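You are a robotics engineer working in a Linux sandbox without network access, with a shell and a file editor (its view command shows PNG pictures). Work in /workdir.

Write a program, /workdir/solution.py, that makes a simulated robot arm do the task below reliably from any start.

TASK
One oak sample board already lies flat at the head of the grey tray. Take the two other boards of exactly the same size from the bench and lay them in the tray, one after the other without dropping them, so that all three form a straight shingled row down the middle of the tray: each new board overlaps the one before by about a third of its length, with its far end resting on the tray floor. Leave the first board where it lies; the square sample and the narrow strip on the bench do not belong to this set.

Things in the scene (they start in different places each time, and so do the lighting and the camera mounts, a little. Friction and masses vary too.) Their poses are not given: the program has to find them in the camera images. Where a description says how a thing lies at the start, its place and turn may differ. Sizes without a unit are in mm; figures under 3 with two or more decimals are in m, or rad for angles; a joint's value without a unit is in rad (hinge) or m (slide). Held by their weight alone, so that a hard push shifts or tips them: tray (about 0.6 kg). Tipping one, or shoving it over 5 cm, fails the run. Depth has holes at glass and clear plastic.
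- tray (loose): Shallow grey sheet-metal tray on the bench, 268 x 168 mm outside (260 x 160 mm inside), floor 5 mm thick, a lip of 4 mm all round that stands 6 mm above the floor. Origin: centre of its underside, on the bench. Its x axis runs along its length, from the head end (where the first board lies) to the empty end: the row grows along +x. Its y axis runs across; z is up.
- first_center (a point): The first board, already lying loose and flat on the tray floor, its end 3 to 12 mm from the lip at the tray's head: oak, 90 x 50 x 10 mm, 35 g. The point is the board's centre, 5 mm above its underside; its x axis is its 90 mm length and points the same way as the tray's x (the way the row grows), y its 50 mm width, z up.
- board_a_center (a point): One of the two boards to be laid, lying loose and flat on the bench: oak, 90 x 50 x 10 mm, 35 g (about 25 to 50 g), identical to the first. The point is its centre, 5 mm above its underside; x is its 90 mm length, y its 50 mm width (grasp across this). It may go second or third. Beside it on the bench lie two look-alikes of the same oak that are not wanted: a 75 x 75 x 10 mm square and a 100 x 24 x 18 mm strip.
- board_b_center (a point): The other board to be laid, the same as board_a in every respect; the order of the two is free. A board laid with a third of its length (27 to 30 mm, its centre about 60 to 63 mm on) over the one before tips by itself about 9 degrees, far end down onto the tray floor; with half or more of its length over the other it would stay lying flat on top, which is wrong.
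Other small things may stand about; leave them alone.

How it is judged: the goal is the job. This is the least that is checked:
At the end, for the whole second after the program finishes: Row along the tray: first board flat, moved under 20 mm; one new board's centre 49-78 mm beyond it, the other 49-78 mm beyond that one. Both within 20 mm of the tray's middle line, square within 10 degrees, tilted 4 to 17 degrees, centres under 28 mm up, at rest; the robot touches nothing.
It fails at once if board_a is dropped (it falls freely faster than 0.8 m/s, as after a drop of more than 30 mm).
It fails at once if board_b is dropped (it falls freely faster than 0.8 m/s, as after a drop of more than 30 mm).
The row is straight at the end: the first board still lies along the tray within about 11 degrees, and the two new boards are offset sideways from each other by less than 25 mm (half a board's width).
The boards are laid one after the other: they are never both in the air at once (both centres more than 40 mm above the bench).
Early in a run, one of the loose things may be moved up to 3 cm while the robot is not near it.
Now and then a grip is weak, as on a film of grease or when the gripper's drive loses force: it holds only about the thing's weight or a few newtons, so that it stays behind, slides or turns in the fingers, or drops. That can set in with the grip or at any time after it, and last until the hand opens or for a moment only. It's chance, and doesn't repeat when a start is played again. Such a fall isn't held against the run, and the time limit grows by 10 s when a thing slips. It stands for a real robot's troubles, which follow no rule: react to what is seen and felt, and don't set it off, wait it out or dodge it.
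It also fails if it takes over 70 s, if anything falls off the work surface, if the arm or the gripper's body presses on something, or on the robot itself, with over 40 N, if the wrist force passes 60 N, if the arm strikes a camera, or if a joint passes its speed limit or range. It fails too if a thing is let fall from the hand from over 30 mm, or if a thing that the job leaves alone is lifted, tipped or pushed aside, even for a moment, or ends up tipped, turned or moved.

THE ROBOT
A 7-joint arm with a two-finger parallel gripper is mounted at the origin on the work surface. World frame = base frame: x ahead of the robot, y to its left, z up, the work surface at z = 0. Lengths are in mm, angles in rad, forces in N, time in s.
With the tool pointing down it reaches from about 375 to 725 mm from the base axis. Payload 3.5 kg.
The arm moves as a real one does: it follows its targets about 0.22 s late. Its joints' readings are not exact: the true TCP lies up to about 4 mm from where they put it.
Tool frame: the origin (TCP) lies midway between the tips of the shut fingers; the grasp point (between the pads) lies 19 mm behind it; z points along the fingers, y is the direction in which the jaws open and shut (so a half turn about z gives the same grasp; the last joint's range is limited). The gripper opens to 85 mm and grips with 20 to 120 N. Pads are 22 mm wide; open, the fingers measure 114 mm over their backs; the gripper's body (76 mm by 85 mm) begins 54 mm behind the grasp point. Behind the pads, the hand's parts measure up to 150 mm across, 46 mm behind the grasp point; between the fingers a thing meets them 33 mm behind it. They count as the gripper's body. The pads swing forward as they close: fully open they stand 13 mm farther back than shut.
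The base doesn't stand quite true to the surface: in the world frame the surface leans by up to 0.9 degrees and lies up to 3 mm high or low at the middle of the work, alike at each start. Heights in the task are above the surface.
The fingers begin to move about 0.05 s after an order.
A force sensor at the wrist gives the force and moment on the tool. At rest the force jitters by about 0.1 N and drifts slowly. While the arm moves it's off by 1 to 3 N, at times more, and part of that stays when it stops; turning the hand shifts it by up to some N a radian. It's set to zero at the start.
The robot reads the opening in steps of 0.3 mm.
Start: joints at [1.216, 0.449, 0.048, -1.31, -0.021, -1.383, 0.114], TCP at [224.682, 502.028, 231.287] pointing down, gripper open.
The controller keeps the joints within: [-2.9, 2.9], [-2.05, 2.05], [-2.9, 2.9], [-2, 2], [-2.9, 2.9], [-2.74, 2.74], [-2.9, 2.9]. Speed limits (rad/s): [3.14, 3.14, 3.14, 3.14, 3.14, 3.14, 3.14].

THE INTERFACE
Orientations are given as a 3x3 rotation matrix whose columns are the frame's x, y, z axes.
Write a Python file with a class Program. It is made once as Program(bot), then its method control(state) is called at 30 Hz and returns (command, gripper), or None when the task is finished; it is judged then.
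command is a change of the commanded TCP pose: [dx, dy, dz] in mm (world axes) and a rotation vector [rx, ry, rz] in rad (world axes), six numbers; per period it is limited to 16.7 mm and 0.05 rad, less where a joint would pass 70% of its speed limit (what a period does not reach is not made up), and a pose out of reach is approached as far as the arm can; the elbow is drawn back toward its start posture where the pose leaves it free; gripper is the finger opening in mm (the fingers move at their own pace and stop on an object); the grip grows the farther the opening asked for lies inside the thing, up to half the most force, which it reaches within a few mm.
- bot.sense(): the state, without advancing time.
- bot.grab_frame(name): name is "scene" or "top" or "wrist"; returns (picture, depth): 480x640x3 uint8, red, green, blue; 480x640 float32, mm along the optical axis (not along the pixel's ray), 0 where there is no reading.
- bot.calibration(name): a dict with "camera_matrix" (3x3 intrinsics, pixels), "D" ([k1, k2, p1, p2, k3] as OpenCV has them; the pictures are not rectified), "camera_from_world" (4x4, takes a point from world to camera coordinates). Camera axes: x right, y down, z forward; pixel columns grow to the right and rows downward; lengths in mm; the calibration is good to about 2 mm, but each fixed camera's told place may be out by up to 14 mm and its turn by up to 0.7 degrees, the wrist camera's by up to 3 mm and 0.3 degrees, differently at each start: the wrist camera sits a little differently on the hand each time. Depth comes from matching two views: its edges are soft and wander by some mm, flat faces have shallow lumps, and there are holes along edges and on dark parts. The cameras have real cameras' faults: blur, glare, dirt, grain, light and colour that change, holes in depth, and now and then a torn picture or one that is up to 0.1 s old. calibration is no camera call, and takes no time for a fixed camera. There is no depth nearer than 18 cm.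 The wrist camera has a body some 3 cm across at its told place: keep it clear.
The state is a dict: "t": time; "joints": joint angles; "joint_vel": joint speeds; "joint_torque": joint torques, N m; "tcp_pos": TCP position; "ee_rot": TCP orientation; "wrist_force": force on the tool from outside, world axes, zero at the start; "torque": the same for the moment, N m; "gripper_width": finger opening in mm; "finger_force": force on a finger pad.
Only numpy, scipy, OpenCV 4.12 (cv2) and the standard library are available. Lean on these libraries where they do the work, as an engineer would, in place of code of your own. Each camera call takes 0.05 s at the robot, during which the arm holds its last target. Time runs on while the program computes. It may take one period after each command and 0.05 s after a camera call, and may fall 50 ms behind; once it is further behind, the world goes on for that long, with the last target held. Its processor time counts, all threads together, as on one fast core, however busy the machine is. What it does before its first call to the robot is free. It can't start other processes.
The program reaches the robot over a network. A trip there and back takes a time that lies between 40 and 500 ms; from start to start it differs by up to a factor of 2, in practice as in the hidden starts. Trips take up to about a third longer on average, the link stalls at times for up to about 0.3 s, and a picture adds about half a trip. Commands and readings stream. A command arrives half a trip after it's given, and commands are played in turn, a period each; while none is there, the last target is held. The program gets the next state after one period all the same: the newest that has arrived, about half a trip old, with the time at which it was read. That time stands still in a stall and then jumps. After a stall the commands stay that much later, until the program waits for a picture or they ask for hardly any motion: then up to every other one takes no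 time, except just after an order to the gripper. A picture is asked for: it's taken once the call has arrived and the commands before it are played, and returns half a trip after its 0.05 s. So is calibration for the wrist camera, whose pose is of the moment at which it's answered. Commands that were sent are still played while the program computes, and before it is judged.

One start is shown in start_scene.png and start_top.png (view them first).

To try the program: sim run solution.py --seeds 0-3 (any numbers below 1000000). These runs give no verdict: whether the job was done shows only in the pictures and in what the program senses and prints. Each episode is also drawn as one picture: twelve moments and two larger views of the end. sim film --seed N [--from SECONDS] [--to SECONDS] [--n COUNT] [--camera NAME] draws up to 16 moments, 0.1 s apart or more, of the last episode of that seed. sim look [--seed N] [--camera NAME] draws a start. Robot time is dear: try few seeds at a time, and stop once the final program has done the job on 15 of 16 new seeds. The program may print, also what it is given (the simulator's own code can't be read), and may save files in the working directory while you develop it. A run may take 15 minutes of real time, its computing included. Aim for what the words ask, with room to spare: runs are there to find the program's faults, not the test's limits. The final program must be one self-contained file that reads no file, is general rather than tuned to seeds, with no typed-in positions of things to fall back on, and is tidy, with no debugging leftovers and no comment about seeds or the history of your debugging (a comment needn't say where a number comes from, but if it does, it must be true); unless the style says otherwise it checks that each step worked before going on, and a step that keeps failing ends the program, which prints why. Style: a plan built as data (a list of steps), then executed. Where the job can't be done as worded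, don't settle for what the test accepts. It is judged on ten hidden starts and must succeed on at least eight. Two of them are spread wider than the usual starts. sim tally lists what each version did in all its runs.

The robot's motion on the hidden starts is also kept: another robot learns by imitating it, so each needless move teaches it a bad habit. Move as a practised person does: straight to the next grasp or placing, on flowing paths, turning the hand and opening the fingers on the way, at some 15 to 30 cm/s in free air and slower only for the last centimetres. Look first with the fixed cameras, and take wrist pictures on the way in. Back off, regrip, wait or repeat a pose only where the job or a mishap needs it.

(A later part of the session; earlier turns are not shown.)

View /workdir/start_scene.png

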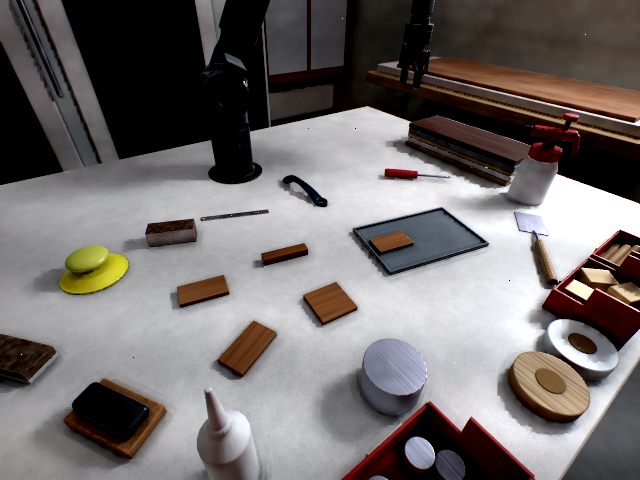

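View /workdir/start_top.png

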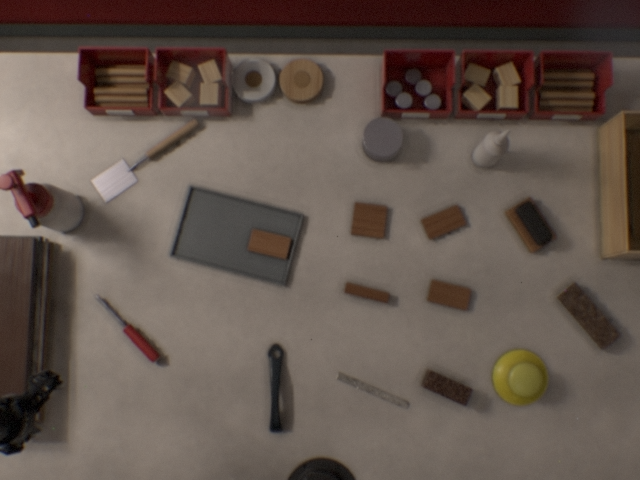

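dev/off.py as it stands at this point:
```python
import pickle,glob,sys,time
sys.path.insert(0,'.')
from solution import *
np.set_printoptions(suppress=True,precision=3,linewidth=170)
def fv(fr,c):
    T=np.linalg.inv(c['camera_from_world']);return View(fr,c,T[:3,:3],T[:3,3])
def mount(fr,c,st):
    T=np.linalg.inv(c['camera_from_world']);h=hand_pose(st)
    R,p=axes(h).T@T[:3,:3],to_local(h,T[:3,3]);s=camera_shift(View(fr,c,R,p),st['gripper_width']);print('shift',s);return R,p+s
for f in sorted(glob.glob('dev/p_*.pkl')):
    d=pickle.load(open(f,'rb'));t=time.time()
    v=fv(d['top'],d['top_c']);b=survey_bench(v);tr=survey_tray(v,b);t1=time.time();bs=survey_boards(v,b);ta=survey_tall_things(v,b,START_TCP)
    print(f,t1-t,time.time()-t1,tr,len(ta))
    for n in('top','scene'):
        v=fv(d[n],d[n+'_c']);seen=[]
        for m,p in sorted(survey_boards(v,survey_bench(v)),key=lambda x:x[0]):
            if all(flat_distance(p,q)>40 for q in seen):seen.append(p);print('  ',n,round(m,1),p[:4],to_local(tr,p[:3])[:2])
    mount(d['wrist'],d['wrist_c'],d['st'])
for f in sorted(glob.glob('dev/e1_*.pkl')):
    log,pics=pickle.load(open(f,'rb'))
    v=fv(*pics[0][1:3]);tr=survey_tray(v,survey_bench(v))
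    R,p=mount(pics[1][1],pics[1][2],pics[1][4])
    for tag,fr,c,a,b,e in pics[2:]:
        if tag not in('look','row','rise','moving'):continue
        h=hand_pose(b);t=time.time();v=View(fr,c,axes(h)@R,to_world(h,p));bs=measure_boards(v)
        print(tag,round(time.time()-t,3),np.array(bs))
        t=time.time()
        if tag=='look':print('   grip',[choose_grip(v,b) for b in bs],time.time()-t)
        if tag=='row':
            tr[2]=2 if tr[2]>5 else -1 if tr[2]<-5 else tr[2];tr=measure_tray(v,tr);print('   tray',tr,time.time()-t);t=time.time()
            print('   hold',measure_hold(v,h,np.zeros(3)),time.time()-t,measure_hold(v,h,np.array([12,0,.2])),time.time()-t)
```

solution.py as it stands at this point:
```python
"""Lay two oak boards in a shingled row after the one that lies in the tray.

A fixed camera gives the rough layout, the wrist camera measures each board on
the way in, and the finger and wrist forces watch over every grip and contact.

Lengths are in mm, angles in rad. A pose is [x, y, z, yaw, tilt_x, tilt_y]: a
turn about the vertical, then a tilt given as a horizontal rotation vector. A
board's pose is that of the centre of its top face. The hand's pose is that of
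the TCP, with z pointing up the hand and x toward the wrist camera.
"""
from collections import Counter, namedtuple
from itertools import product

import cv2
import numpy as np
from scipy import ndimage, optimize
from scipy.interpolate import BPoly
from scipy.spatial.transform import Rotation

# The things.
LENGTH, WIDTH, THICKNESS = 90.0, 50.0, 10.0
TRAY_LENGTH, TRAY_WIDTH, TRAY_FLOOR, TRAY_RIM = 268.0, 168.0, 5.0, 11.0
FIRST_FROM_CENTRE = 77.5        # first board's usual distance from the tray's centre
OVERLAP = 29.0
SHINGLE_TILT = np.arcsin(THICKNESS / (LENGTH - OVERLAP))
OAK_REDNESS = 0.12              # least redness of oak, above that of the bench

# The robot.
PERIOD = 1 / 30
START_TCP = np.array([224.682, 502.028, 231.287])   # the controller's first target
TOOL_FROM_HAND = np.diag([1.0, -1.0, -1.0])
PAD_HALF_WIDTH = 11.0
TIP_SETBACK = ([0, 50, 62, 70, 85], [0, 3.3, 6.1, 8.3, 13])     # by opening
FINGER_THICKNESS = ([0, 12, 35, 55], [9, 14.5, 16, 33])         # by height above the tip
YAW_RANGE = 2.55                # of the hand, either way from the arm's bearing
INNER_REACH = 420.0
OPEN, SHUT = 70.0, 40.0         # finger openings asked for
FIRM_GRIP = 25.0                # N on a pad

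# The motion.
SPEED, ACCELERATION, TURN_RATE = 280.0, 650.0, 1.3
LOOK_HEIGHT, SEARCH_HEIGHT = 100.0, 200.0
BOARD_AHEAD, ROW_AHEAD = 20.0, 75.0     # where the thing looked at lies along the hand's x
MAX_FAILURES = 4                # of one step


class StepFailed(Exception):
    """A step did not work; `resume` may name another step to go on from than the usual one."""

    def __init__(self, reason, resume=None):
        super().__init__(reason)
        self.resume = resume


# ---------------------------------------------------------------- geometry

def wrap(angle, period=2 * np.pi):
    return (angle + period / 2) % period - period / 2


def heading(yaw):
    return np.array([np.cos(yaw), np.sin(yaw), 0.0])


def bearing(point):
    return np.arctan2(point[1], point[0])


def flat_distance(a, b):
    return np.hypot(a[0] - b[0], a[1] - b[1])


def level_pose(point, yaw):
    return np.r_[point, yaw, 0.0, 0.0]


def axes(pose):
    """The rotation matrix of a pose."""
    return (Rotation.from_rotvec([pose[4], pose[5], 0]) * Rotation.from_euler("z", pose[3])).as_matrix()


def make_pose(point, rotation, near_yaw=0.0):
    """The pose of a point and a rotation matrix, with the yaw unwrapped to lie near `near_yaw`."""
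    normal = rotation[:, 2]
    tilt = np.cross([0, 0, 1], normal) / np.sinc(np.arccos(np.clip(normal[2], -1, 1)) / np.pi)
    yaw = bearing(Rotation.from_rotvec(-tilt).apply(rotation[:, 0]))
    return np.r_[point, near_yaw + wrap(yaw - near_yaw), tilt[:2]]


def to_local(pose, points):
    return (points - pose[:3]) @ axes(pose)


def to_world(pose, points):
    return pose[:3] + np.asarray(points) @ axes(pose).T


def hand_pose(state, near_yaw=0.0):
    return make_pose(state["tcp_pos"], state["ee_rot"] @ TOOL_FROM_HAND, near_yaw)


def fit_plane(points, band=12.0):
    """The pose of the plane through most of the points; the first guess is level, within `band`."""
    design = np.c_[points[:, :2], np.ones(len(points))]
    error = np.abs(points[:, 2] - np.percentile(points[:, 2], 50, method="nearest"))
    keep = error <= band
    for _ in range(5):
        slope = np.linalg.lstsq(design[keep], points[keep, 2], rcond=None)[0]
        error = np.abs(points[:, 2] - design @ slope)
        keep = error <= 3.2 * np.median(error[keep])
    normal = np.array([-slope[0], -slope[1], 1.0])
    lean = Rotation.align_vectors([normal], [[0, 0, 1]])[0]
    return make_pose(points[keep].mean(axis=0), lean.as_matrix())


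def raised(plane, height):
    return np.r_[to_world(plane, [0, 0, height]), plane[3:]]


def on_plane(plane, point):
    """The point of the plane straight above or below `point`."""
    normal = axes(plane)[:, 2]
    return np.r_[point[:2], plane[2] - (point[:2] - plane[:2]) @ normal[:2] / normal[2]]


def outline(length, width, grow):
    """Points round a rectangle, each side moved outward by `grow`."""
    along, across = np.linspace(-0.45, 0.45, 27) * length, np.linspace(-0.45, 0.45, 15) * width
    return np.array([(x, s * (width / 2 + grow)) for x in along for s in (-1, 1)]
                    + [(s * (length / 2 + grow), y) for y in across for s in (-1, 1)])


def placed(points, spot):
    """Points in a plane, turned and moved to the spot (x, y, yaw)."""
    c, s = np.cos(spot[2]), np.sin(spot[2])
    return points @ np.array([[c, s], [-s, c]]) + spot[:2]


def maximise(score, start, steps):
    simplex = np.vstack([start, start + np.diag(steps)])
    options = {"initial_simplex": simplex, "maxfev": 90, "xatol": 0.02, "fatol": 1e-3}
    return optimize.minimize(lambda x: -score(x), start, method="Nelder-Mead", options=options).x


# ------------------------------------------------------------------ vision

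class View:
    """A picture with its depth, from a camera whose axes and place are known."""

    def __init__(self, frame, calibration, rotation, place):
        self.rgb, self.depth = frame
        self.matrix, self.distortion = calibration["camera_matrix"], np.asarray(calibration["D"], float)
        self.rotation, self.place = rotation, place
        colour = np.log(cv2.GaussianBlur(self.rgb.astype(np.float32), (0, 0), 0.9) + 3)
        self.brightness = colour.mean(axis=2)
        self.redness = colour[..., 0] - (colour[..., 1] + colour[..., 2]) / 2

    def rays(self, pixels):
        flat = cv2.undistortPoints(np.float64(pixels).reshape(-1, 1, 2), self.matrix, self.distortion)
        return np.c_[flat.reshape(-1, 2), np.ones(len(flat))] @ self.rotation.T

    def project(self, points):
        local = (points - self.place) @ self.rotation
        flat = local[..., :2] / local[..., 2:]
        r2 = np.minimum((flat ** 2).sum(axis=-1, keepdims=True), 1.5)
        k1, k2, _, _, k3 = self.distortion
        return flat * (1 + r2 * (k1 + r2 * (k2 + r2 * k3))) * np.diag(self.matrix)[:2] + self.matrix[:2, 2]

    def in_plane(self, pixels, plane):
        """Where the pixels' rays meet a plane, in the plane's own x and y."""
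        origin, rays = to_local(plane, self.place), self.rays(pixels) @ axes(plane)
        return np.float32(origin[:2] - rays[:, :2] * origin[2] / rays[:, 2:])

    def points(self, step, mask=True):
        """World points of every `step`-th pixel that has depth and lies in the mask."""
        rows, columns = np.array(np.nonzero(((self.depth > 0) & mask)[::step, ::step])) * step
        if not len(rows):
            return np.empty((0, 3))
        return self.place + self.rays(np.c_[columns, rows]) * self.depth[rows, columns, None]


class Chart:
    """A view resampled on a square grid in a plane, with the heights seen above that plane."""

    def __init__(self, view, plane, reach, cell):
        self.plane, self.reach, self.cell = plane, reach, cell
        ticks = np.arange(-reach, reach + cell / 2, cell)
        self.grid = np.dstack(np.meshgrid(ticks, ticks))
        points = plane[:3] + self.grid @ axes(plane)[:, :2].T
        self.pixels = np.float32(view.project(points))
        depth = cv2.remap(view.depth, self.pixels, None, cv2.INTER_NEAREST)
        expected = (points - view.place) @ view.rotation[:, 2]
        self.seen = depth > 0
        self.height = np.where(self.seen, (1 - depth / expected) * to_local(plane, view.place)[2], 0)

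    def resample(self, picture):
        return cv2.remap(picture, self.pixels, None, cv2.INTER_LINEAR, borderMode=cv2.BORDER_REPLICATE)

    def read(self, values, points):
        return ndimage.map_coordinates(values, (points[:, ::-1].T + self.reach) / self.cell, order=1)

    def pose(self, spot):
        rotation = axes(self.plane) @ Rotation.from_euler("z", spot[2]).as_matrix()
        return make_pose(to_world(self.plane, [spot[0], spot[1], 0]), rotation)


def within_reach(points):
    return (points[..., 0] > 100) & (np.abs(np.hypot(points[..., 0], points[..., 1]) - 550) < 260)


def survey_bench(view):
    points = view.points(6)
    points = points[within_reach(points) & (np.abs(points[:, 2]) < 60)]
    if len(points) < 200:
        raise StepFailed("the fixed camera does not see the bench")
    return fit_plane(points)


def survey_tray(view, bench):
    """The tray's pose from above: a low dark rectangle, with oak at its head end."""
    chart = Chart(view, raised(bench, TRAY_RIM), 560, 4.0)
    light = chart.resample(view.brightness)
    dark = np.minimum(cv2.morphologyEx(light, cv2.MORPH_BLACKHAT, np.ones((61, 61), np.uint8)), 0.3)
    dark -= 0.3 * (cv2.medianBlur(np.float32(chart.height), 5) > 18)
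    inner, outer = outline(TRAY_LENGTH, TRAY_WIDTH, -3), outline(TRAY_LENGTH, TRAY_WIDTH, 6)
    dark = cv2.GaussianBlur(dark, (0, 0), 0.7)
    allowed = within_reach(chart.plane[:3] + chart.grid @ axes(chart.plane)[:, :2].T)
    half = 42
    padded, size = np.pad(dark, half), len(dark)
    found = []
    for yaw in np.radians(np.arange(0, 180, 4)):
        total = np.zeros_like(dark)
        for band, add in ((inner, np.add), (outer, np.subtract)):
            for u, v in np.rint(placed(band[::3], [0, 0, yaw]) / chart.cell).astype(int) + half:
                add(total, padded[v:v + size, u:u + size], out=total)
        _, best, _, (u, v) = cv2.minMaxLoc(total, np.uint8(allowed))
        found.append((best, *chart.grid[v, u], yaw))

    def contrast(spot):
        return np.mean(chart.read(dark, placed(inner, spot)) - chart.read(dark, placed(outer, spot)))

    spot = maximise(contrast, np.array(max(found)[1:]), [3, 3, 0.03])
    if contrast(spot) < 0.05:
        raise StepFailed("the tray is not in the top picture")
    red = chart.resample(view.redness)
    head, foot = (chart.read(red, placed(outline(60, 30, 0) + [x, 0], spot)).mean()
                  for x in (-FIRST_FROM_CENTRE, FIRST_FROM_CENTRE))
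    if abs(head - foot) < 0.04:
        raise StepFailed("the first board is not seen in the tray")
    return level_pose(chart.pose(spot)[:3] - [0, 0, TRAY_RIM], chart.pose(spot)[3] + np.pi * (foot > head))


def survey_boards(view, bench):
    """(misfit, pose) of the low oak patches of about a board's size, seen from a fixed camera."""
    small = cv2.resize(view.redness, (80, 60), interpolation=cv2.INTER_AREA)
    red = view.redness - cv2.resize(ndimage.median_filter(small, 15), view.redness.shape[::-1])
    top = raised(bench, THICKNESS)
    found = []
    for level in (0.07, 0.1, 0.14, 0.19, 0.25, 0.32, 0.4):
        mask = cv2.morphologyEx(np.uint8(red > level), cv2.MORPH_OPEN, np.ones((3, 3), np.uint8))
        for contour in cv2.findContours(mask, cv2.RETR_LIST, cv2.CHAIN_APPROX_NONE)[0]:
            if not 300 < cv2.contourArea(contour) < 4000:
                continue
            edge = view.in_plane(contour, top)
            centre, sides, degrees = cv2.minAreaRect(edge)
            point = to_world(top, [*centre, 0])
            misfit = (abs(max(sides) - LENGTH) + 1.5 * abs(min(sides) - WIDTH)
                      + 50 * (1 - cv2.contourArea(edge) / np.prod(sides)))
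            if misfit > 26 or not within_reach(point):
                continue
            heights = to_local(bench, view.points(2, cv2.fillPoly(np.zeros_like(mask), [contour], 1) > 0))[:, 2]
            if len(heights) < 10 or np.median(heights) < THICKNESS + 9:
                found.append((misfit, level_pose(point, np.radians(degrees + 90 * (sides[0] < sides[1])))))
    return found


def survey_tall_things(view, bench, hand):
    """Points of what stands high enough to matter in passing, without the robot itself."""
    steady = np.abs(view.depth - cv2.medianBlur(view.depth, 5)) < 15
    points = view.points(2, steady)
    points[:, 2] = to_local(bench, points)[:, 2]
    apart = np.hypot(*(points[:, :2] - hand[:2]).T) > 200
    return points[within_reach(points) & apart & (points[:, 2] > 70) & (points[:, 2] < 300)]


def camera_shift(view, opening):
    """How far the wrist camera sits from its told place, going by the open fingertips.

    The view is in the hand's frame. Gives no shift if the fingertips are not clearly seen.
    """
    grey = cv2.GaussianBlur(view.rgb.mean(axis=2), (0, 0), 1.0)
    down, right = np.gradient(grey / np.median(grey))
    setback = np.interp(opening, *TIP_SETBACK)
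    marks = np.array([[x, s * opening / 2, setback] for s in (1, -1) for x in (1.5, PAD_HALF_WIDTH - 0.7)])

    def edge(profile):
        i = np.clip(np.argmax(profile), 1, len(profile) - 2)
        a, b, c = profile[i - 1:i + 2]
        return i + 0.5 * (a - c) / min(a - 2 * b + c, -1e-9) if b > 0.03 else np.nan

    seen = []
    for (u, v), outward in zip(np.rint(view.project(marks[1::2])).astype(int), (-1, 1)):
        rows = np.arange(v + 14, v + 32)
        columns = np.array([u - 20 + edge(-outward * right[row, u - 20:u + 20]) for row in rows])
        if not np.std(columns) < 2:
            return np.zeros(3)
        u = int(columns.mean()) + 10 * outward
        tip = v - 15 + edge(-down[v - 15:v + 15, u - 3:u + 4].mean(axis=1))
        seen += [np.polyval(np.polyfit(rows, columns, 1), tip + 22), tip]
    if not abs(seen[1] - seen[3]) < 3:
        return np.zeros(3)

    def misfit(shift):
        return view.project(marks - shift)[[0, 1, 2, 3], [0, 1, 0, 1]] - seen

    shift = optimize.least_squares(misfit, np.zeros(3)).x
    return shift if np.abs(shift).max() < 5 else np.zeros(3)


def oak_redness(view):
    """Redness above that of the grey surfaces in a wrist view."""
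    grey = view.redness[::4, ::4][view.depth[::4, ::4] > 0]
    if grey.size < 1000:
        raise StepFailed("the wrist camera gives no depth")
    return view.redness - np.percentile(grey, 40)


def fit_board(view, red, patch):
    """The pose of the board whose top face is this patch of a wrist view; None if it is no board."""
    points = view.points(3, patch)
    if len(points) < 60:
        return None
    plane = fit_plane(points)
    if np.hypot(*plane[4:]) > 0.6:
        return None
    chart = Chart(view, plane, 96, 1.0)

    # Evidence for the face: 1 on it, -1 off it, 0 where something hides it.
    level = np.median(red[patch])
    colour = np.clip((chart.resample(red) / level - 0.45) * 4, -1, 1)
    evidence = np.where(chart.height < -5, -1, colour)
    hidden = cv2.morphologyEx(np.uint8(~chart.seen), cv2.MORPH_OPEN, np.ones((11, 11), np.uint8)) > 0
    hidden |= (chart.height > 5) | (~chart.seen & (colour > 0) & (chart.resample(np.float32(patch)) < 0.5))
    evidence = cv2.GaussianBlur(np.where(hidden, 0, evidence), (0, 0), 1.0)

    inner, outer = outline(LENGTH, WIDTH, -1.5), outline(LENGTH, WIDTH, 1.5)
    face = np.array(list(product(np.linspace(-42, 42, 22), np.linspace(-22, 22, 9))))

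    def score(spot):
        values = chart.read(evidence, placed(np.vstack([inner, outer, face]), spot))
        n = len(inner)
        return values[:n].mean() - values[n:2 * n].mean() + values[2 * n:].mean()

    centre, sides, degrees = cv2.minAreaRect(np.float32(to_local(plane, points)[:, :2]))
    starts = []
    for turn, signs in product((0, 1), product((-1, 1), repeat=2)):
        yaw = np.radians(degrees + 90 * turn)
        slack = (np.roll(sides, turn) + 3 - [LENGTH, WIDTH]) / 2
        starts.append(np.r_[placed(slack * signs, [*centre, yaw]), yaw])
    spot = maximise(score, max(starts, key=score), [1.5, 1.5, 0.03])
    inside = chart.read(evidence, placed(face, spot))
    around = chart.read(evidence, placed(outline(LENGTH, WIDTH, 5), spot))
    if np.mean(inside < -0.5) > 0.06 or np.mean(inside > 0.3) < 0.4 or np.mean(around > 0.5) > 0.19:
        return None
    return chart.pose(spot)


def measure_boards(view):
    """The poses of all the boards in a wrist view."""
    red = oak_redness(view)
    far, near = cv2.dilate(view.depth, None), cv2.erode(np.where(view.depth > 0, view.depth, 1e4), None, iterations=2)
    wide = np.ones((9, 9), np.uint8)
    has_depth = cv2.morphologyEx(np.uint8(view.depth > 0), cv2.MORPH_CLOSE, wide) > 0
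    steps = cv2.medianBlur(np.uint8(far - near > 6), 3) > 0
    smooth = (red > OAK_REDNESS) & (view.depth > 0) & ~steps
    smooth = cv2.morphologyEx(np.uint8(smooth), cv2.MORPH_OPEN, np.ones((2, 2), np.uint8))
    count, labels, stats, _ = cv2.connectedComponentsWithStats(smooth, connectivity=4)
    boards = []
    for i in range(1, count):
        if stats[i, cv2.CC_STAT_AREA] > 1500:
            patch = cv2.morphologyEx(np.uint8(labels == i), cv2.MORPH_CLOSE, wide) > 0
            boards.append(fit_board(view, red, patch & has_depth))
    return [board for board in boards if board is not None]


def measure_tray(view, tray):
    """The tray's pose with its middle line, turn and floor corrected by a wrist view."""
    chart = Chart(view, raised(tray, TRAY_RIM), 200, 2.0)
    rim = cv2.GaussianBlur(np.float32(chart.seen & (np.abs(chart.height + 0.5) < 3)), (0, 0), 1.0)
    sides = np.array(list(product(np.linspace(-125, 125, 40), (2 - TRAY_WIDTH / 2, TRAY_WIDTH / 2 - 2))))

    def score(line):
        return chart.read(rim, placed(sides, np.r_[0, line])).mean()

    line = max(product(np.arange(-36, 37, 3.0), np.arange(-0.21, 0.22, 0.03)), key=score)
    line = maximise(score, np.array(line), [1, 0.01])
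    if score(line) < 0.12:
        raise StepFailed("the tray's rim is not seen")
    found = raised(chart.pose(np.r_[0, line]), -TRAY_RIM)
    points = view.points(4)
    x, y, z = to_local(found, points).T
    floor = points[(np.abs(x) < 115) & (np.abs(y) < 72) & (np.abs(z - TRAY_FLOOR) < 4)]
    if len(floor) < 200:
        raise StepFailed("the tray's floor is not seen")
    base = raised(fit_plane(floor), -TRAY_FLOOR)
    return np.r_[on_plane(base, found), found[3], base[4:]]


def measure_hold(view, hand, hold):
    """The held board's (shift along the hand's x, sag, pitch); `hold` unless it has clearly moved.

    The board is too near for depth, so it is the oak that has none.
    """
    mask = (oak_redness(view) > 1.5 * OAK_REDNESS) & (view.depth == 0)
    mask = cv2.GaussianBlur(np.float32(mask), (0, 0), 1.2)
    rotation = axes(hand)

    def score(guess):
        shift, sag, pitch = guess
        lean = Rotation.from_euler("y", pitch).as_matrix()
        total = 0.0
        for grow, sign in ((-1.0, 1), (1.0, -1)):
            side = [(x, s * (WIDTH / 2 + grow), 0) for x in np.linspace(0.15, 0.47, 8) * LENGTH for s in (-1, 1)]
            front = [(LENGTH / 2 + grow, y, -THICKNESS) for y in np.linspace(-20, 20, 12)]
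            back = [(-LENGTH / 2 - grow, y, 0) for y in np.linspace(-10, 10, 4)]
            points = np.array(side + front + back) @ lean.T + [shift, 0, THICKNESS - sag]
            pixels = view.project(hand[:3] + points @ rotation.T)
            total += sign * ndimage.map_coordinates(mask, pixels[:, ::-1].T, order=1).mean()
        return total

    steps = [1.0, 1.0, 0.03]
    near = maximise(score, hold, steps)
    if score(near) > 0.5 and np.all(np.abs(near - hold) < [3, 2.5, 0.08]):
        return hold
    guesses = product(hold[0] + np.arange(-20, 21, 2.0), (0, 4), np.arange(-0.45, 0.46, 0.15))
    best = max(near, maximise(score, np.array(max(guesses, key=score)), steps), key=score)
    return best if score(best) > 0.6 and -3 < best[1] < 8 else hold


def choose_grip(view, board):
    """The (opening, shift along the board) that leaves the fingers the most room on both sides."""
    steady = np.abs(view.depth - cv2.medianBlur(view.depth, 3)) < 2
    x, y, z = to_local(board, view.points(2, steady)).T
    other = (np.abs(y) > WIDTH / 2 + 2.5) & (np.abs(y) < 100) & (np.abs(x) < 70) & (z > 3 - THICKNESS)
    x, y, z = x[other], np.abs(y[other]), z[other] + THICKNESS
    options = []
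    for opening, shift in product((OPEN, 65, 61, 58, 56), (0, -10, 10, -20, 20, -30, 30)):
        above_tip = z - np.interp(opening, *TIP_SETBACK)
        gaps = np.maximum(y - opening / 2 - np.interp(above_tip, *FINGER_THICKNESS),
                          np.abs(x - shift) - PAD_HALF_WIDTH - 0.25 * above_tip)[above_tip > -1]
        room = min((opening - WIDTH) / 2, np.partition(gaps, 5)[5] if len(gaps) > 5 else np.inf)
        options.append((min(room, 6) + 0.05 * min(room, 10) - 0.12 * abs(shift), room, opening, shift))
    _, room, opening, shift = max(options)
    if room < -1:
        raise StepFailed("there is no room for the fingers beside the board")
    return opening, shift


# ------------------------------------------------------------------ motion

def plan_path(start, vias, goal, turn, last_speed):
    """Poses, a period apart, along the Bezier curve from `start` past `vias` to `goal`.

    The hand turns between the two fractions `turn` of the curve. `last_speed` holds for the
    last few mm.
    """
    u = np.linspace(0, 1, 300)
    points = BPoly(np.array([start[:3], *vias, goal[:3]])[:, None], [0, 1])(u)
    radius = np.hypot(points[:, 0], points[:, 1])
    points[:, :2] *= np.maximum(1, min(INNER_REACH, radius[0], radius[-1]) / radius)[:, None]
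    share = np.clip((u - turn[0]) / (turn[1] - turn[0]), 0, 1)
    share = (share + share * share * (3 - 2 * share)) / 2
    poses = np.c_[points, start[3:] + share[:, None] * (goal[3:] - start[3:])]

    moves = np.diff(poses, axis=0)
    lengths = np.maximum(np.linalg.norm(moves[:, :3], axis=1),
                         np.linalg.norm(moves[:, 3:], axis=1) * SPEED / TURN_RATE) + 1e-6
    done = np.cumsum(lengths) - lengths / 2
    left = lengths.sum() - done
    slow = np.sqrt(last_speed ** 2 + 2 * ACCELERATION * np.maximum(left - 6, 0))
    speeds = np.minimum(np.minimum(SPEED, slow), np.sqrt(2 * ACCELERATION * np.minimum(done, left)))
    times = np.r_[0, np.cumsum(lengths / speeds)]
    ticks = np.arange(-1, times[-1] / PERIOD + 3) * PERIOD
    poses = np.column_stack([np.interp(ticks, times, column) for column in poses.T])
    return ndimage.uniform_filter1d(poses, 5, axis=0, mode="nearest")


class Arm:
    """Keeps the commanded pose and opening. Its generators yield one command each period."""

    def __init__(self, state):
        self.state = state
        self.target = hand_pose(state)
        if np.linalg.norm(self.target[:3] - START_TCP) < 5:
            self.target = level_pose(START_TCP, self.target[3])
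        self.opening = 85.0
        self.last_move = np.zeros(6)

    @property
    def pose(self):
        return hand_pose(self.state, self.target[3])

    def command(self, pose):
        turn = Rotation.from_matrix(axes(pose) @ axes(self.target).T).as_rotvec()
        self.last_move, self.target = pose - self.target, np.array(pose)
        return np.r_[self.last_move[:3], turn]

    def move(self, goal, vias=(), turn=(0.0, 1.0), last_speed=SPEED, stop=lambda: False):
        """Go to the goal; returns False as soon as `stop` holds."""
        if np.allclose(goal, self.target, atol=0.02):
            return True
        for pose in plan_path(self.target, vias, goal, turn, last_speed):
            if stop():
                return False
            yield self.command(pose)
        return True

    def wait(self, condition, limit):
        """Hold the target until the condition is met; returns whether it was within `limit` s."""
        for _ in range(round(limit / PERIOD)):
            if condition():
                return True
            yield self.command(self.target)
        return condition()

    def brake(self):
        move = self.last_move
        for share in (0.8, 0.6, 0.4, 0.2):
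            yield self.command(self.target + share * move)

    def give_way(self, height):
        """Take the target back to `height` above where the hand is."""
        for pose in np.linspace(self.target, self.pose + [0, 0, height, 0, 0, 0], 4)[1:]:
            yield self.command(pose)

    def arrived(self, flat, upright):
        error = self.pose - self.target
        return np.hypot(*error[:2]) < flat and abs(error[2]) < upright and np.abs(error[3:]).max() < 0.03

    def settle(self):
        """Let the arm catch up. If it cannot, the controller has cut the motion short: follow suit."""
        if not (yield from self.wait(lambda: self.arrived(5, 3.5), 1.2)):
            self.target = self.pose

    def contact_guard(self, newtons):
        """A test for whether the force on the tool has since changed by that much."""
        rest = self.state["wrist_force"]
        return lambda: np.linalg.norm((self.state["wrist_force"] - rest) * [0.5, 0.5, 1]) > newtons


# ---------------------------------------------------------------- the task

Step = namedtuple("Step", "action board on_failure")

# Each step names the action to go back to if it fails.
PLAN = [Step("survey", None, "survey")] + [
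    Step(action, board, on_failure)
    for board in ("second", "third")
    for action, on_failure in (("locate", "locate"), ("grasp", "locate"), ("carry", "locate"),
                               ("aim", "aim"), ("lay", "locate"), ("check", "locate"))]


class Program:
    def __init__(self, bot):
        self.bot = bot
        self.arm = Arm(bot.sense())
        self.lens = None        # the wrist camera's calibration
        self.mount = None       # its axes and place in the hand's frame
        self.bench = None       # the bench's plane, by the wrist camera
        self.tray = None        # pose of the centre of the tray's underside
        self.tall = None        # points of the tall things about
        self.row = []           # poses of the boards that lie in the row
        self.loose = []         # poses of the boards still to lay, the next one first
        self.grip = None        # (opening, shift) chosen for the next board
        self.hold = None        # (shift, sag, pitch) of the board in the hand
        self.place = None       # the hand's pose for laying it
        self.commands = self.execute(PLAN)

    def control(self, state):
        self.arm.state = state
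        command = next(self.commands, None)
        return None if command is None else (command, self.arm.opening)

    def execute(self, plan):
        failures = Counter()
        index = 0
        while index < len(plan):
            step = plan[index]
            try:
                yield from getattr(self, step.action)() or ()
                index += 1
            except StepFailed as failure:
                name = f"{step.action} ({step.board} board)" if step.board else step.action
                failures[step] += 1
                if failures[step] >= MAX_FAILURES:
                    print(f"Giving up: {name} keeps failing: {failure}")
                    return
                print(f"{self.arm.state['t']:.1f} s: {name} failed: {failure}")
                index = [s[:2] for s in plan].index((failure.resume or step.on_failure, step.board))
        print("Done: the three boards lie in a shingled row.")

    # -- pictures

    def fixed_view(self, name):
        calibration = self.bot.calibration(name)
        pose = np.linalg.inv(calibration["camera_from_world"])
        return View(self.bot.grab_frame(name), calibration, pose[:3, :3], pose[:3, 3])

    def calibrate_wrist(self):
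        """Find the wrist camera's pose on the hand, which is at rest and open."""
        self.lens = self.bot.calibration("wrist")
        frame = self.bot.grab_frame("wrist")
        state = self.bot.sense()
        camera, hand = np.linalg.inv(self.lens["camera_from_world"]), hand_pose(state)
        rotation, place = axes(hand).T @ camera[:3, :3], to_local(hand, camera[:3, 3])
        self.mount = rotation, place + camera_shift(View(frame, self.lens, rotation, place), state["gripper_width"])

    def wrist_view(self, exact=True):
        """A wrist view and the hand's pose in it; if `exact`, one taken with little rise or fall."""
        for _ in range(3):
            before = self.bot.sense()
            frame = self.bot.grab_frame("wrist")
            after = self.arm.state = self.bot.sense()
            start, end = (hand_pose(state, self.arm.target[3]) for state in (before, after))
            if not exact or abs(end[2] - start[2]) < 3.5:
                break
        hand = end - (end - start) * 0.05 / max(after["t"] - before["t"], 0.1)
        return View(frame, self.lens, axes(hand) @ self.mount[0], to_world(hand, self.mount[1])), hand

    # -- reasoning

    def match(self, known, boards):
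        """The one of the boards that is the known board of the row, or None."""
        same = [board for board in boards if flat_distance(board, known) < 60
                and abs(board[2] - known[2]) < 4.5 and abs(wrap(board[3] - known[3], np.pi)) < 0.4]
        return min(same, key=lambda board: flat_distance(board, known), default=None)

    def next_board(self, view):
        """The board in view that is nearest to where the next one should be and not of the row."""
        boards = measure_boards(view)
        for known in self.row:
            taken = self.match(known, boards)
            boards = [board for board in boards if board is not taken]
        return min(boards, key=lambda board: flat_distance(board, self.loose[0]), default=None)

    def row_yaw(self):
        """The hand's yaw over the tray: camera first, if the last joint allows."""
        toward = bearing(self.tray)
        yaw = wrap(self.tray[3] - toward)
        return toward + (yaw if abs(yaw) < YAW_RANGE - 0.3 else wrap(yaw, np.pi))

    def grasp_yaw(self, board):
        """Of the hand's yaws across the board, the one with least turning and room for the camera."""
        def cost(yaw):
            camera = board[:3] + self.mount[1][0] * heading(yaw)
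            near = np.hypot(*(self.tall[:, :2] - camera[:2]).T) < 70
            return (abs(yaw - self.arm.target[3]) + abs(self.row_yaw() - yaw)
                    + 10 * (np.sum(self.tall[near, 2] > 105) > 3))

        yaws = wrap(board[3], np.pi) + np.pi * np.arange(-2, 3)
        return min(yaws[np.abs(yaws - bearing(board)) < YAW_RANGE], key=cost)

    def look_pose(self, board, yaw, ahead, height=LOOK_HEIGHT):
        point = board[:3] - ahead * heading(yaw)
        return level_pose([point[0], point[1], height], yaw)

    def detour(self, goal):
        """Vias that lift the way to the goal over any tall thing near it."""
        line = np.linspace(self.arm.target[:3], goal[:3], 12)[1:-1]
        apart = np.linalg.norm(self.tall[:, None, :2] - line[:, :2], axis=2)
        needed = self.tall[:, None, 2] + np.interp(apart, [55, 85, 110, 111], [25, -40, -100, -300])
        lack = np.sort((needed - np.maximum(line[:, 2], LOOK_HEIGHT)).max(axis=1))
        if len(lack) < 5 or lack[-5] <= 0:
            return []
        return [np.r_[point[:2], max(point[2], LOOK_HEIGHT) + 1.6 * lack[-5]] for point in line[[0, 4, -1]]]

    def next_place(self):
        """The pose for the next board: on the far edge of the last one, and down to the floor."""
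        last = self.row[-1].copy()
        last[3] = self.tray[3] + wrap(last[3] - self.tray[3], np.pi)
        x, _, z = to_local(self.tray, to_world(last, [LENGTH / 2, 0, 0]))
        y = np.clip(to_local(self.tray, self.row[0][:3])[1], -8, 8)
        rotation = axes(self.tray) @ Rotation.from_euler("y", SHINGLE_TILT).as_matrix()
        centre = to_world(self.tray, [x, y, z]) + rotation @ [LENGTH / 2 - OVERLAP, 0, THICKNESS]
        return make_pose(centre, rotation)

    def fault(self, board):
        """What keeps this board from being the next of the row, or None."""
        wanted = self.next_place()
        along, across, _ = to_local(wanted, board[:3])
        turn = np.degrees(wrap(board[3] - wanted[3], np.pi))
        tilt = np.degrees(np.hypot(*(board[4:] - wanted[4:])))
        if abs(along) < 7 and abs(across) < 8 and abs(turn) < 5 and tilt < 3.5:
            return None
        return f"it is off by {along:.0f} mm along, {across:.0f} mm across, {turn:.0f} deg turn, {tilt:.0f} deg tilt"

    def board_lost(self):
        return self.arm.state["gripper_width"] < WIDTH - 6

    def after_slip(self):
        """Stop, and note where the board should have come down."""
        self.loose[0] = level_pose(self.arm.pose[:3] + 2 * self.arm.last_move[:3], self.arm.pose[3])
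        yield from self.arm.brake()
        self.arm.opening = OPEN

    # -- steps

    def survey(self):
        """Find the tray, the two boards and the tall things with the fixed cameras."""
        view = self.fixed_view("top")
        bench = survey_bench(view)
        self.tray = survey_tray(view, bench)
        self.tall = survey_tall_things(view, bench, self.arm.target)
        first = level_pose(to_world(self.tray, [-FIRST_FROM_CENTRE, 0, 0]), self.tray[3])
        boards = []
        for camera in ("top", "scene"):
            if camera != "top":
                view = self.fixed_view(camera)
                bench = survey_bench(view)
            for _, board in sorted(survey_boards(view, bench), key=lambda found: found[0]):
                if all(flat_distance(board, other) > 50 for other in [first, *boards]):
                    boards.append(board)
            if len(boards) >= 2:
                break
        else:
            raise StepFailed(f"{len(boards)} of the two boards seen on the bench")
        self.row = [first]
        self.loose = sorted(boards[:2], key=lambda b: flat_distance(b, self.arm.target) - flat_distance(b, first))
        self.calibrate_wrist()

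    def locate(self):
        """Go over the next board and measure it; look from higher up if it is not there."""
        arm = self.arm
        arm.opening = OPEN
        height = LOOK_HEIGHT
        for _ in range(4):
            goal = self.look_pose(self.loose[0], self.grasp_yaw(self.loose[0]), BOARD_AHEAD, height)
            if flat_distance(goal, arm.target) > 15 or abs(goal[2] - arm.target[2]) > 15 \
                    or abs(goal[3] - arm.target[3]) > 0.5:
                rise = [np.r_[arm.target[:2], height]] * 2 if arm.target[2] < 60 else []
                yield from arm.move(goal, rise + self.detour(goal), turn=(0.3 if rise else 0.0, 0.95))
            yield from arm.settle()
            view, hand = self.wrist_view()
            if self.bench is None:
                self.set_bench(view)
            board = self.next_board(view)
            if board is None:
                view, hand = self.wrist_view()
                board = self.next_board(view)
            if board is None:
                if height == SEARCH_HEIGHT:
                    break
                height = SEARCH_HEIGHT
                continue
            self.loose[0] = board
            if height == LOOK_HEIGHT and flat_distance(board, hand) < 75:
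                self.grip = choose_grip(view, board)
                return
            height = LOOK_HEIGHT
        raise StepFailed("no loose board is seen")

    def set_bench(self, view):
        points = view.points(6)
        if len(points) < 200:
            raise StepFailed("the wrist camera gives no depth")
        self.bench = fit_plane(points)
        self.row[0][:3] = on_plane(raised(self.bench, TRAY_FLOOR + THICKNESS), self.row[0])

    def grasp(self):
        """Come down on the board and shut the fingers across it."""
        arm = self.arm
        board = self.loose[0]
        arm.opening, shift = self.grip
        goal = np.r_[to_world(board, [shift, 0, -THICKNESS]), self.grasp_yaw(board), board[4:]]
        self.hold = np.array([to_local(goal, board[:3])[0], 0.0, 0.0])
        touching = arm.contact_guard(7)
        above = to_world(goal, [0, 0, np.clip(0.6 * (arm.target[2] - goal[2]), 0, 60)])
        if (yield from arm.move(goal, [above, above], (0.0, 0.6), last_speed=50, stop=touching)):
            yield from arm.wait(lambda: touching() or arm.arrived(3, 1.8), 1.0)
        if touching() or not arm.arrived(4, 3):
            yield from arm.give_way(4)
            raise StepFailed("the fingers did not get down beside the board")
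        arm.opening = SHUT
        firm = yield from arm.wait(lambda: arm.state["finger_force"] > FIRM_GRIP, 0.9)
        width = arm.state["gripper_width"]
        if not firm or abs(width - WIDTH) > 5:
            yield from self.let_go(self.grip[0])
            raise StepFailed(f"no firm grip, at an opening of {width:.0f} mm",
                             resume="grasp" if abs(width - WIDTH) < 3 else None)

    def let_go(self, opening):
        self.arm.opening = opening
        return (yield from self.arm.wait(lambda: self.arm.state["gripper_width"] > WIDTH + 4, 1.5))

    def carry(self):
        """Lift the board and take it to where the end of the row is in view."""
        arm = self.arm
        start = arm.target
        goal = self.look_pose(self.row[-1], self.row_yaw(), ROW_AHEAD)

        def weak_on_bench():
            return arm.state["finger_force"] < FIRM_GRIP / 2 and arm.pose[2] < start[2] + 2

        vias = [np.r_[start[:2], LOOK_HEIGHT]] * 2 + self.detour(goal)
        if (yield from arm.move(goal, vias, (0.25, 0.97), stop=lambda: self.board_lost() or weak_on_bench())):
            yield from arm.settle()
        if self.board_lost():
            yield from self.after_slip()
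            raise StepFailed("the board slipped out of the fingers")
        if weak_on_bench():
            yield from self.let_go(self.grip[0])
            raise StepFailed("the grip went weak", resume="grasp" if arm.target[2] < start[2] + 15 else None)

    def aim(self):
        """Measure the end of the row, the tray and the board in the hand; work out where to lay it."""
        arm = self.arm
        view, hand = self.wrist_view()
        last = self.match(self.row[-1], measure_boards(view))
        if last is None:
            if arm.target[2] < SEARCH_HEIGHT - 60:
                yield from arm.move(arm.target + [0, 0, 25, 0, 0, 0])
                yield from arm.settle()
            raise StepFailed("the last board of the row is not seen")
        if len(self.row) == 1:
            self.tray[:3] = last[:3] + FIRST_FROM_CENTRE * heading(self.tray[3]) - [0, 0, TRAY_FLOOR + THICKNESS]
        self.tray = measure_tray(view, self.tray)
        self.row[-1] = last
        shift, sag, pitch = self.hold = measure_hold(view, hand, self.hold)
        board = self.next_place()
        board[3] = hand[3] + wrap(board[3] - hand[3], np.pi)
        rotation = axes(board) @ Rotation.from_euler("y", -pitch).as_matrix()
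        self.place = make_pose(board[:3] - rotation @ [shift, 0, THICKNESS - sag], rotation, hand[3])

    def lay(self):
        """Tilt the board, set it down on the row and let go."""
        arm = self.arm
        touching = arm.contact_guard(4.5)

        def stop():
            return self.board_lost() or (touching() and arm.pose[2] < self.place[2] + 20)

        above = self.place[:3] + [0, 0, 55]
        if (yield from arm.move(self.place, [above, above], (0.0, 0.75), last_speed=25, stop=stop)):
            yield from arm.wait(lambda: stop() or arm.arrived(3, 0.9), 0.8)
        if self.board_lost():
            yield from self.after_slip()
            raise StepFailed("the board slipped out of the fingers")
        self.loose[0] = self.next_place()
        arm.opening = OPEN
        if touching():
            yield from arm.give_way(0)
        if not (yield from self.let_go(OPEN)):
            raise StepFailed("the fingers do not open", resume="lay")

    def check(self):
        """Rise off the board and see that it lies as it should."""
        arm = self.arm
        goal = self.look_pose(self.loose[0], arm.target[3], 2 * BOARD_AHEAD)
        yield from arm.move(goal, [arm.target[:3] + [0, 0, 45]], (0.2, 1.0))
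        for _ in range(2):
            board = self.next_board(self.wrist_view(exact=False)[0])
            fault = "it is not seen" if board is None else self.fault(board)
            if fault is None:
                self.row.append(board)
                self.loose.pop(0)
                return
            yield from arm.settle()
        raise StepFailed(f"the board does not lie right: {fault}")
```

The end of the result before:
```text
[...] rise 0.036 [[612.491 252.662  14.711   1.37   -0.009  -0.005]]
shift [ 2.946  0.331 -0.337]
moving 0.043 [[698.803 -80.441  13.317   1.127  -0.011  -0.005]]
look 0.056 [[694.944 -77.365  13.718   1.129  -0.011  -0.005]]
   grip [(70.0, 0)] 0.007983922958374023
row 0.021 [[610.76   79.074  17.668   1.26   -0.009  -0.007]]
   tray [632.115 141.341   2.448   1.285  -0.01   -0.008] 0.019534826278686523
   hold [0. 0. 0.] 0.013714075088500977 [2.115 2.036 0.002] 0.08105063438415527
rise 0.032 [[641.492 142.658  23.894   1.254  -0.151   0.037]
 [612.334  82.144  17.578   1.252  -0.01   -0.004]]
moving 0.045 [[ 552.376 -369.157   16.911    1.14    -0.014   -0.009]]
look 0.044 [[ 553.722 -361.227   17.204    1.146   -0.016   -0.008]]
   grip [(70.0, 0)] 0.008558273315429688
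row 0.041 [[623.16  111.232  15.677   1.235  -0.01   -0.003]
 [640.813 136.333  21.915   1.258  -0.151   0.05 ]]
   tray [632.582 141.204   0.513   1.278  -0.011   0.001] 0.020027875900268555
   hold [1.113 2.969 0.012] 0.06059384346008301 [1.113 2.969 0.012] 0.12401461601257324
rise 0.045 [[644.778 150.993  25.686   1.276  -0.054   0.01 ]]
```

```bash
cd /workdir; python3 - <<'E'
s=open('solution.py').read()
def rep(a,b):
    global s
    assert s.count(a)==1,a
    s=s.replace(a,b)
rep('''    far, near = cv2.dilate(view.depth, None), cv2.erode(np.where(view.depth > 0, view.depth, 1e4), None, iterations=2)
    wide = np.ones((9, 9), np.uint8)
    has_depth = cv2.morphologyEx(np.uint8(view.depth > 0), cv2.MORPH_CLOSE, wide) > 0
    steps = cv2.medianBlur(np.uint8(far - near > 6), 3) > 0
    smooth = (red > OAK_REDNESS) & (view.depth > 0) & ~steps
    smooth = cv2.morphologyEx(np.uint8(smooth), cv2.MORPH_OPEN, np.ones((2, 2), np.uint8))
    count, labels, stats, _ = cv2.connectedComponentsWithStats(smooth, connectivity=4)
    boards = []
    for i in range(1, count):
        if stats[i, cv2.CC_STAT_AREA] > 1500:
            patch = cv2.morphologyEx(np.uint8(labels == i), cv2.MORPH_CLOSE, wide) > 0
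            boards.append(fit_board(view, red, patch & has_depth))
''','''    # Fill the small holes, then cut the oak apart wherever the depth steps.
    gap, nearest = ndimage.distance_transform_edt(view.depth == 0, return_indices=True)
    depth = cv2.medianBlur(view.depth[tuple(nearest)], 5)
    steps = cv2.morphologyEx(depth, cv2.MORPH_GRADIENT, np.ones((7, 7), np.uint8)) > 5.5
    smooth = np.uint8((red > OAK_REDNESS) & (gap < 4) & ~steps)
    count, labels, stats, _ = cv2.connectedComponentsWithStats(smooth, connectivity=4)
    boards = [fit_board(view, red, labels == i) for i in range(1, count) if stats[i, cv2.CC_STAT_AREA] > 1500]
''')
rep('''    hidden |= (chart.height > 5) | (~chart.seen & (colour > 0) & (chart.resample(np.float32(patch)) < 0.5))
''','''    own = chart.resample(cv2.dilate(np.uint8(patch), None, iterations=5)) > 0
    hidden |= (chart.height > 5) | (~chart.seen & (colour > 0) & ~own)
''')
rep("+ 3 - [LENGTH","+ 4 - [LENGTH")
rep("< [3, 2.5, 0.08]","< [4, 4, 0.12]")
rep("abs(end[2] - start[2]) < 3.5","abs(end[2] - start[2]) < 3")
rep('''        first = level_pose(to_world(self.tray, [-FIRST_FROM_CENTRE, 0, 0]), self.tray[3])
        boards = []
        for camera in ("top", "scene"):
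            if camera != "top":
                view = self.fixed_view(camera)
                bench = survey_bench(view)
            for _, board in sorted(survey_boards(view, bench), key=lambda found: found[0]):
                if all(flat_distance(board, other) > 50 for other in [first, *boards]):
                    boards.append(board)
            if len(boards) >= 2:
                break
        else:
            raise StepFailed(f"{len(boards)} of the two boards seen on the bench")
        self.row = [first]
''','''        found = survey_boards(view, bench)
        head = to_world(self.tray, [-FIRST_FROM_CENTRE, 0, 0])
        first = level_pose(next((b[:3] for b in found if flat_distance(b, head) < 40), head), self.tray[3])
        boards = distinct([first, *found])[1:]
        if len(boards) < 2:
            view = self.fixed_view("scene")
            boards = distinct([first, *boards, *survey_boards(view, survey_bench(view))])[1:]
        if len(boards) < 2:
            raise StepFailed(f"{len(boards)} of the two boards seen on the bench")
        self.row = [first]
''')
rep('''    """(misfit, pose) of the low oak patches of about a board's size, seen from a fixed camera."""''','''    """Poses of the low oak patches of about a board's size in a fixed view, the likeliest first."""''')
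rep('''    return found


def survey_tall''','''    return distinct([pose for _, pose in sorted(found, key=lambda item: item[0])])


def distinct(poses):
    """The poses without those that repeat an earlier one's place."""
    kept = []
    for pose in poses:
        if all(flat_distance(pose, other) > WIDTH for other in kept):
            kept.append(pose)
    return kept


def survey_tall''')
open('solution.py','w').write(s)
E
sed -i 's/for m,p in sorted(survey_boards(v,survey_bench(v)),key=lambda x:x\[0\])/for m,p in enumerate(survey_boards(v,survey_bench(v)))/' dev/off.py
python3 dev/off.py | tail -38
cat > dev/tail.py <<'E'


import pickle as _pk, time as _tm
np.set_printoptions(suppress=True,precision=2,linewidth=170)
_P=Program
class Program(_P):
    def __init__(s,bot):
        s.log=[];s.frames=[];s.tag='';s.notes=[]
        g=bot.grab_frame
        class B:
            sense=staticmethod(bot.sense);calibration=staticmethod(bot.calibration)
            def grab_frame(_,n):
                a=bot.sense();f=g(n);s.frames.append(dict(cam=n,tag=s.tag,f=f,a=a,b=bot.sense(),c=bot.calibration(n) if n!='wrist' else s.lens,i=len(s.log)));return f
        _P.__init__(s,B())
        for n in set(p.action for p in PLAN):
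            def w(n=n,f=getattr(s,n)):
                s.tag=n;t=s.arm.state['t'];r=yield from f() or ()
                e=''
                if n=='survey':e=f"tray {s.tray[:4]} loose {s.loose[0][:4]} {s.loose[1][:4]} mount {s.mount[1]-[77.33,13.05,142.87]}"
                if n=='locate':
                    b=s.loose[0];e=f"{b[:4]} dz {b[2]-12.3-.004*(b[0]-507)+.0114*b[1]:.1f} grip {s.grip}"
                if n in('grasp','lay'):e=f"err {s.arm.pose[:3]-s.arm.target[:3]} F {s.arm.state['wrist_force']}"
                if n=='aim':b=s.tray;e=f"dz {b[2]-2.3-.004*(b[0]-507)+.0114*b[1]:.1f} last {to_local(s.tray,s.row[-1][:3])} {np.degrees(wrap(s.row[-1][3]-s.tray[3],np.pi)):.1f} hold {s.hold}"
                if n=='check':b=s.row[-1];e=f"LAID step {to_local(s.tray,b[:3])[0]-to_local(s.tray,s.row[-2][:3])[0]:.1f} yz {to_local(s.tray,b[:3])[1:]} turn {np.degrees(wrap(b[3]-s.tray[3],np.pi)):.1f} tilt {np.degrees(np.hypot(*(b[4:]-s.tray[4:]))):.1f}"
                if e and (VERBOSE or n=='check'):print(f"{t:.1f}-{s.arm.state['t']:.1f} {n} {e}")
            setattr(s,n,w)
    def control(s,st):
        try:r=_P.control(s,st)
        except Exception:
            import traceback;print(traceback.format_exc());r=None
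        s.log.append((s.tag,st,s.arm.target.copy(),s.arm.opening))
        if r is None:
            k=int(s.frames[0]['f'][0].sum())%100000;print('log',k)
            _pk.dump(dict(log=s.log,frames=s.frames,mount=s.mount,row=s.row,tray=s.tray),open(f'/workdir/dev/logs/{k}.pkl','wb'))
        return r
E
mkdir -p dev/logs; cat > dev/run.sh <<'E'
cd /workdir; (cat solution.py; echo "VERBOSE=${V:-1}"; cat dev/tail.py ${X}) > dev/dbg.py; sim run dev/dbg.py --seeds $1
E
sh dev/run.sh 0-2
```

```text
   scene 0 [ 394.434 -324.316   15.736    2.935] [-564.496  100.604]
   scene 1 [503.735  -3.157  10.401   2.779] [-228.972   50.47 ]
   scene 2 [584.272 130.124   8.031   1.397] [-83.442  -4.946]
shift [-1.422  0.646  0.793]
shift [-1.456  0.642  0.778]
moving 0.063 [[590.266 125.667  14.896   1.39   -0.012  -0.005]
 [506.76    1.326  11.072   2.784  -0.013  -0.006]]
look 0.058 [[587.591 129.387  16.142   1.397  -0.011  -0.009]
 [505.112   4.077  12.297   2.794  -0.011  -0.006]]
   grip [(70.0, 0), (70.0, 0)] 0.01650547981262207
row 0.04 [[587.843 132.119  15.798   1.395  -0.009  -0.007]]
   tray [599.303 212.201   0.267   1.416  -0.008  -0.006] 0.019179821014404297
   hold [0. 0. 0.] 0.06606793403625488 [12.   0.   0.2] 0.13100767135620117
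rise 0.036 [[588.659 133.097  15.569   1.394  -0.008  -0.006]]
moving 0.049 [[ 406.1   -343.531   15.757    2.907   -0.015   -0.003]]
look 0.038 [[ 411.7   -334.034   15.771    2.944   -0.014   -0.004]]
   grip [(70.0, 0)] 0.0068166255950927734
row 0.038 [[589.074 129.189  15.096   1.394  -0.007  -0.005]]
   tray [600.04  212.085  -0.39    1.429  -0.009  -0.005] 0.017955780029296875
   hold [0. 0. 0.] 0.01064157485961914 [-2.559  0.5    0.037] 0.07270240783691406
rise 0.047 [[612.471 252.653  14.738   1.371  -0.008  -0.004]]
shift [ 2.946  0.331 -0.337]
moving 0.054 [[698.761 -80.434  13.346   1.128  -0.012  -0.007]]
look 0.045 [[694.97  -77.404  13.745   1.128  -0.012  -0.007]]
   grip [(70.0, 0)] 0.007605314254760742
row 0.032 [[610.78   79.267  17.679   1.259  -0.01   -0.008]]
   tray [632.115 141.341   2.448   1.285  -0.01   -0.008] 0.01805901527404785
   hold [0. 0. 0.] 0.013014793395996094 [2.115 2.036 0.002] 0.07470464706420898
rise 0.043 [[641.292 142.757  23.907   1.243  -0.151   0.036]
 [612.296  81.837  17.593   1.247  -0.01   -0.004]]
moving 0.054 [[ 552.381 -369.103   16.935    1.14    -0.014   -0.008]]
look 0.053 [[ 553.724 -361.236   17.224    1.144   -0.016   -0.008]]
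   grip [(70.0, 0)] 0.008152246475219727
row 0.054 [[640.795 136.246  21.941   1.259  -0.151   0.052]]
   tray [632.582 141.204   0.513   1.278  -0.011   0.001] 0.017542600631713867
   hold [0. 0. 0.] 0.010328054428100586 [1.113 2.969 0.012] 0.0693659782409668
rise 0.062 [[642.636 144.183  22.813   1.273  -0.147   0.043]
 [658.929 195.752  24.052   1.263  -0.164   0.049]]
seed 0: ran (21.71 s, 0.54 s of it while the program computed)
  peaks (forces smoothed over 0.04 s; joint_speed as a share of its limit): {'wrist_N': 15.95, 'joint_speed': 0.24}
  printed:
    0.0-0.0 survey tray [589.9  165.11   0.17   1.21] loose [ 442.09 -276.2    13.96    1.09] [637.93 -98.77  12.2    0.84] mount [ 2.17  0.83 -1.52]
    0.0-4.5 locate [ 439.46 -278.6    14.68    1.12] dz -0.5 grip (70.0, 0)
    4.5-6.2 grasp err [-0.24  0.04 -0.2 ] F [ 1.79  3.74 26.71]
    8.3-8.5 aim dz -0.5 last [-77.53   4.13  14.91] 0.9 hold [-0.  0.  0.]
    8.5-10.6 lay err [ 0.43 -0.01  0.34] F [0.01 0.2  0.01]
    10.6-11.7 check LAID step 60.8 yz [ 4.46 26.11] turn 0.0 tilt 8.6
    11.7-13.5 locate [644.04 -84.48  13.08   0.87] dz -0.7 grip (70.0, 0)
    13.5-15.1 grasp err [ 0.09 -0.09  0.74] F [0.34 0.28 2.52]
    16.9-17.1 aim dz -0.2 last [-15.82   4.26  22.12] 0.2 hold [0. 0. 0.]
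    17.1-19.2 lay err [ 0.25 -0.28  0.22] F [-0.35 -0.03 -0.19]
    19.2-20.3 check LAID step 62.2 yz [ 4.9  21.32] turn 0.2 tilt 9.5
    Done: the three boards lie in a shingled row.
    log 69037
seed 1: ran (21.75 s, 0.62 s of it while the program computed)
  peaks (forces smoothed over 0.04 s; joint_speed as a share of its limit): {'wrist_N': 16.78, 'joint_speed': 0.37}
  printed:
    0.0-0.0 survey tray [634.48 163.92  -3.52   1.89] loose [527.55  -3.19   6.49   2.02] [ 646.17 -172.82    6.34    2.96] mount [ 1.77 -2.12 -1.06]
    0.0-3.5 locate [542.08 -20.4   11.94   2.04] dz -0.7 grip (70.0, 0)
    3.5-5.2 grasp err [0.14 0.01 0.67] F [-0.01  2.08 24.91]
    6.7-6.9 aim dz -1.4 last [-77.71  -0.6   14.82] -1.1 hold [0. 0. 0.]
    6.9-8.7 lay err [ 0.06  0.57 -1.18] F [ 0.52  0.93 -0.33]
    8.7-10.0 check LAID step 58.2 yz [ 0.37 24.63] turn -0.1 tilt 9.9
    10.0-12.6 locate [ 654.54 -214.47   12.97    2.96] dz -2.4 grip (70.0, 0)
    12.6-14.3 grasp err [-0.45  0.2  -0.79] F [-1.56 -0.14  2.46]
    17.0-17.2 aim dz -1.6 last [-20.97   1.36  22.85] -0.5 hold [0. 0. 0.]
    17.2-19.2 lay err [-0.68 -0.72 -0.42] F [0.78 1.03 0.28]
    19.2-20.3 check LAID step 62.9 yz [ 0.83 24.09] turn -0.1 tilt 9.5
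    Done: the three boards lie in a shingled row.
    log 4543
seed 2: ran (23.22 s, 0.53 s of it while the program computed)
  peaks (forces smoothed over 0.04 s; joint_speed as a share of its limit): {'wrist_N': 14.09, 'joint_speed': 0.23}
  printed:
    0.0-0.0 survey tray [639.8  139.08   9.18   1.29] loose [ 561.12 -357.33   22.35    1.14] [ 693.53 -103.53   21.41    1.12] mount [ 2.95  0.33 -0.34]
    0.0-5.2 locate [ 553.86 -360.87   17.3     1.14] dz 0.7 grip (70.0, 0)
    5.2-6.9 grasp err [-0.24  0.1   0.06] F [-0.36  1.11 10.62]
    9.2-9.4 aim dz 1.2 last [-77.64   1.84  14.76] -1.4 hold [0. 0. 0.]
    9.4-11.7 lay err [ 0.47 -0.2   0.39] F [-0.06 -0.32 -0.13]
    11.7-12.8 check LAID step 61.3 yz [ 1.06 22.87] turn -0.1 tilt 9.4
    12.8-14.5 locate [696.37 -78.32  14.56   1.13] dz 0.6 grip (70.0, 0)
    14.5-16.2 grasp err [-0.41 -1.32  0.78] F [ 0.3   0.05 10.07]
    17.9-18.2 aim dz 1.4 last [-17.59   0.76  22.45] -0.2 hold [ 1.25  4.09 -0.01]
    18.2-20.6 lay err [ 0.2  -0.15  0.19] F [0.18 0.04 0.03]
    20.6-21.8 check LAID step 64.1 yz [ 2.43 20.37] turn -0.4 tilt 9.5
    Done: the three boards lie in a shingled row.
    log 53785
seed 0 drawn, picture: /workdir/pics/film_11_0.png
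seed 1 drawn, picture: /workdir/pics/film_11_1.png
seed 2 drawn, picture: /workdir/pics/film_11_2.png
3 run
```

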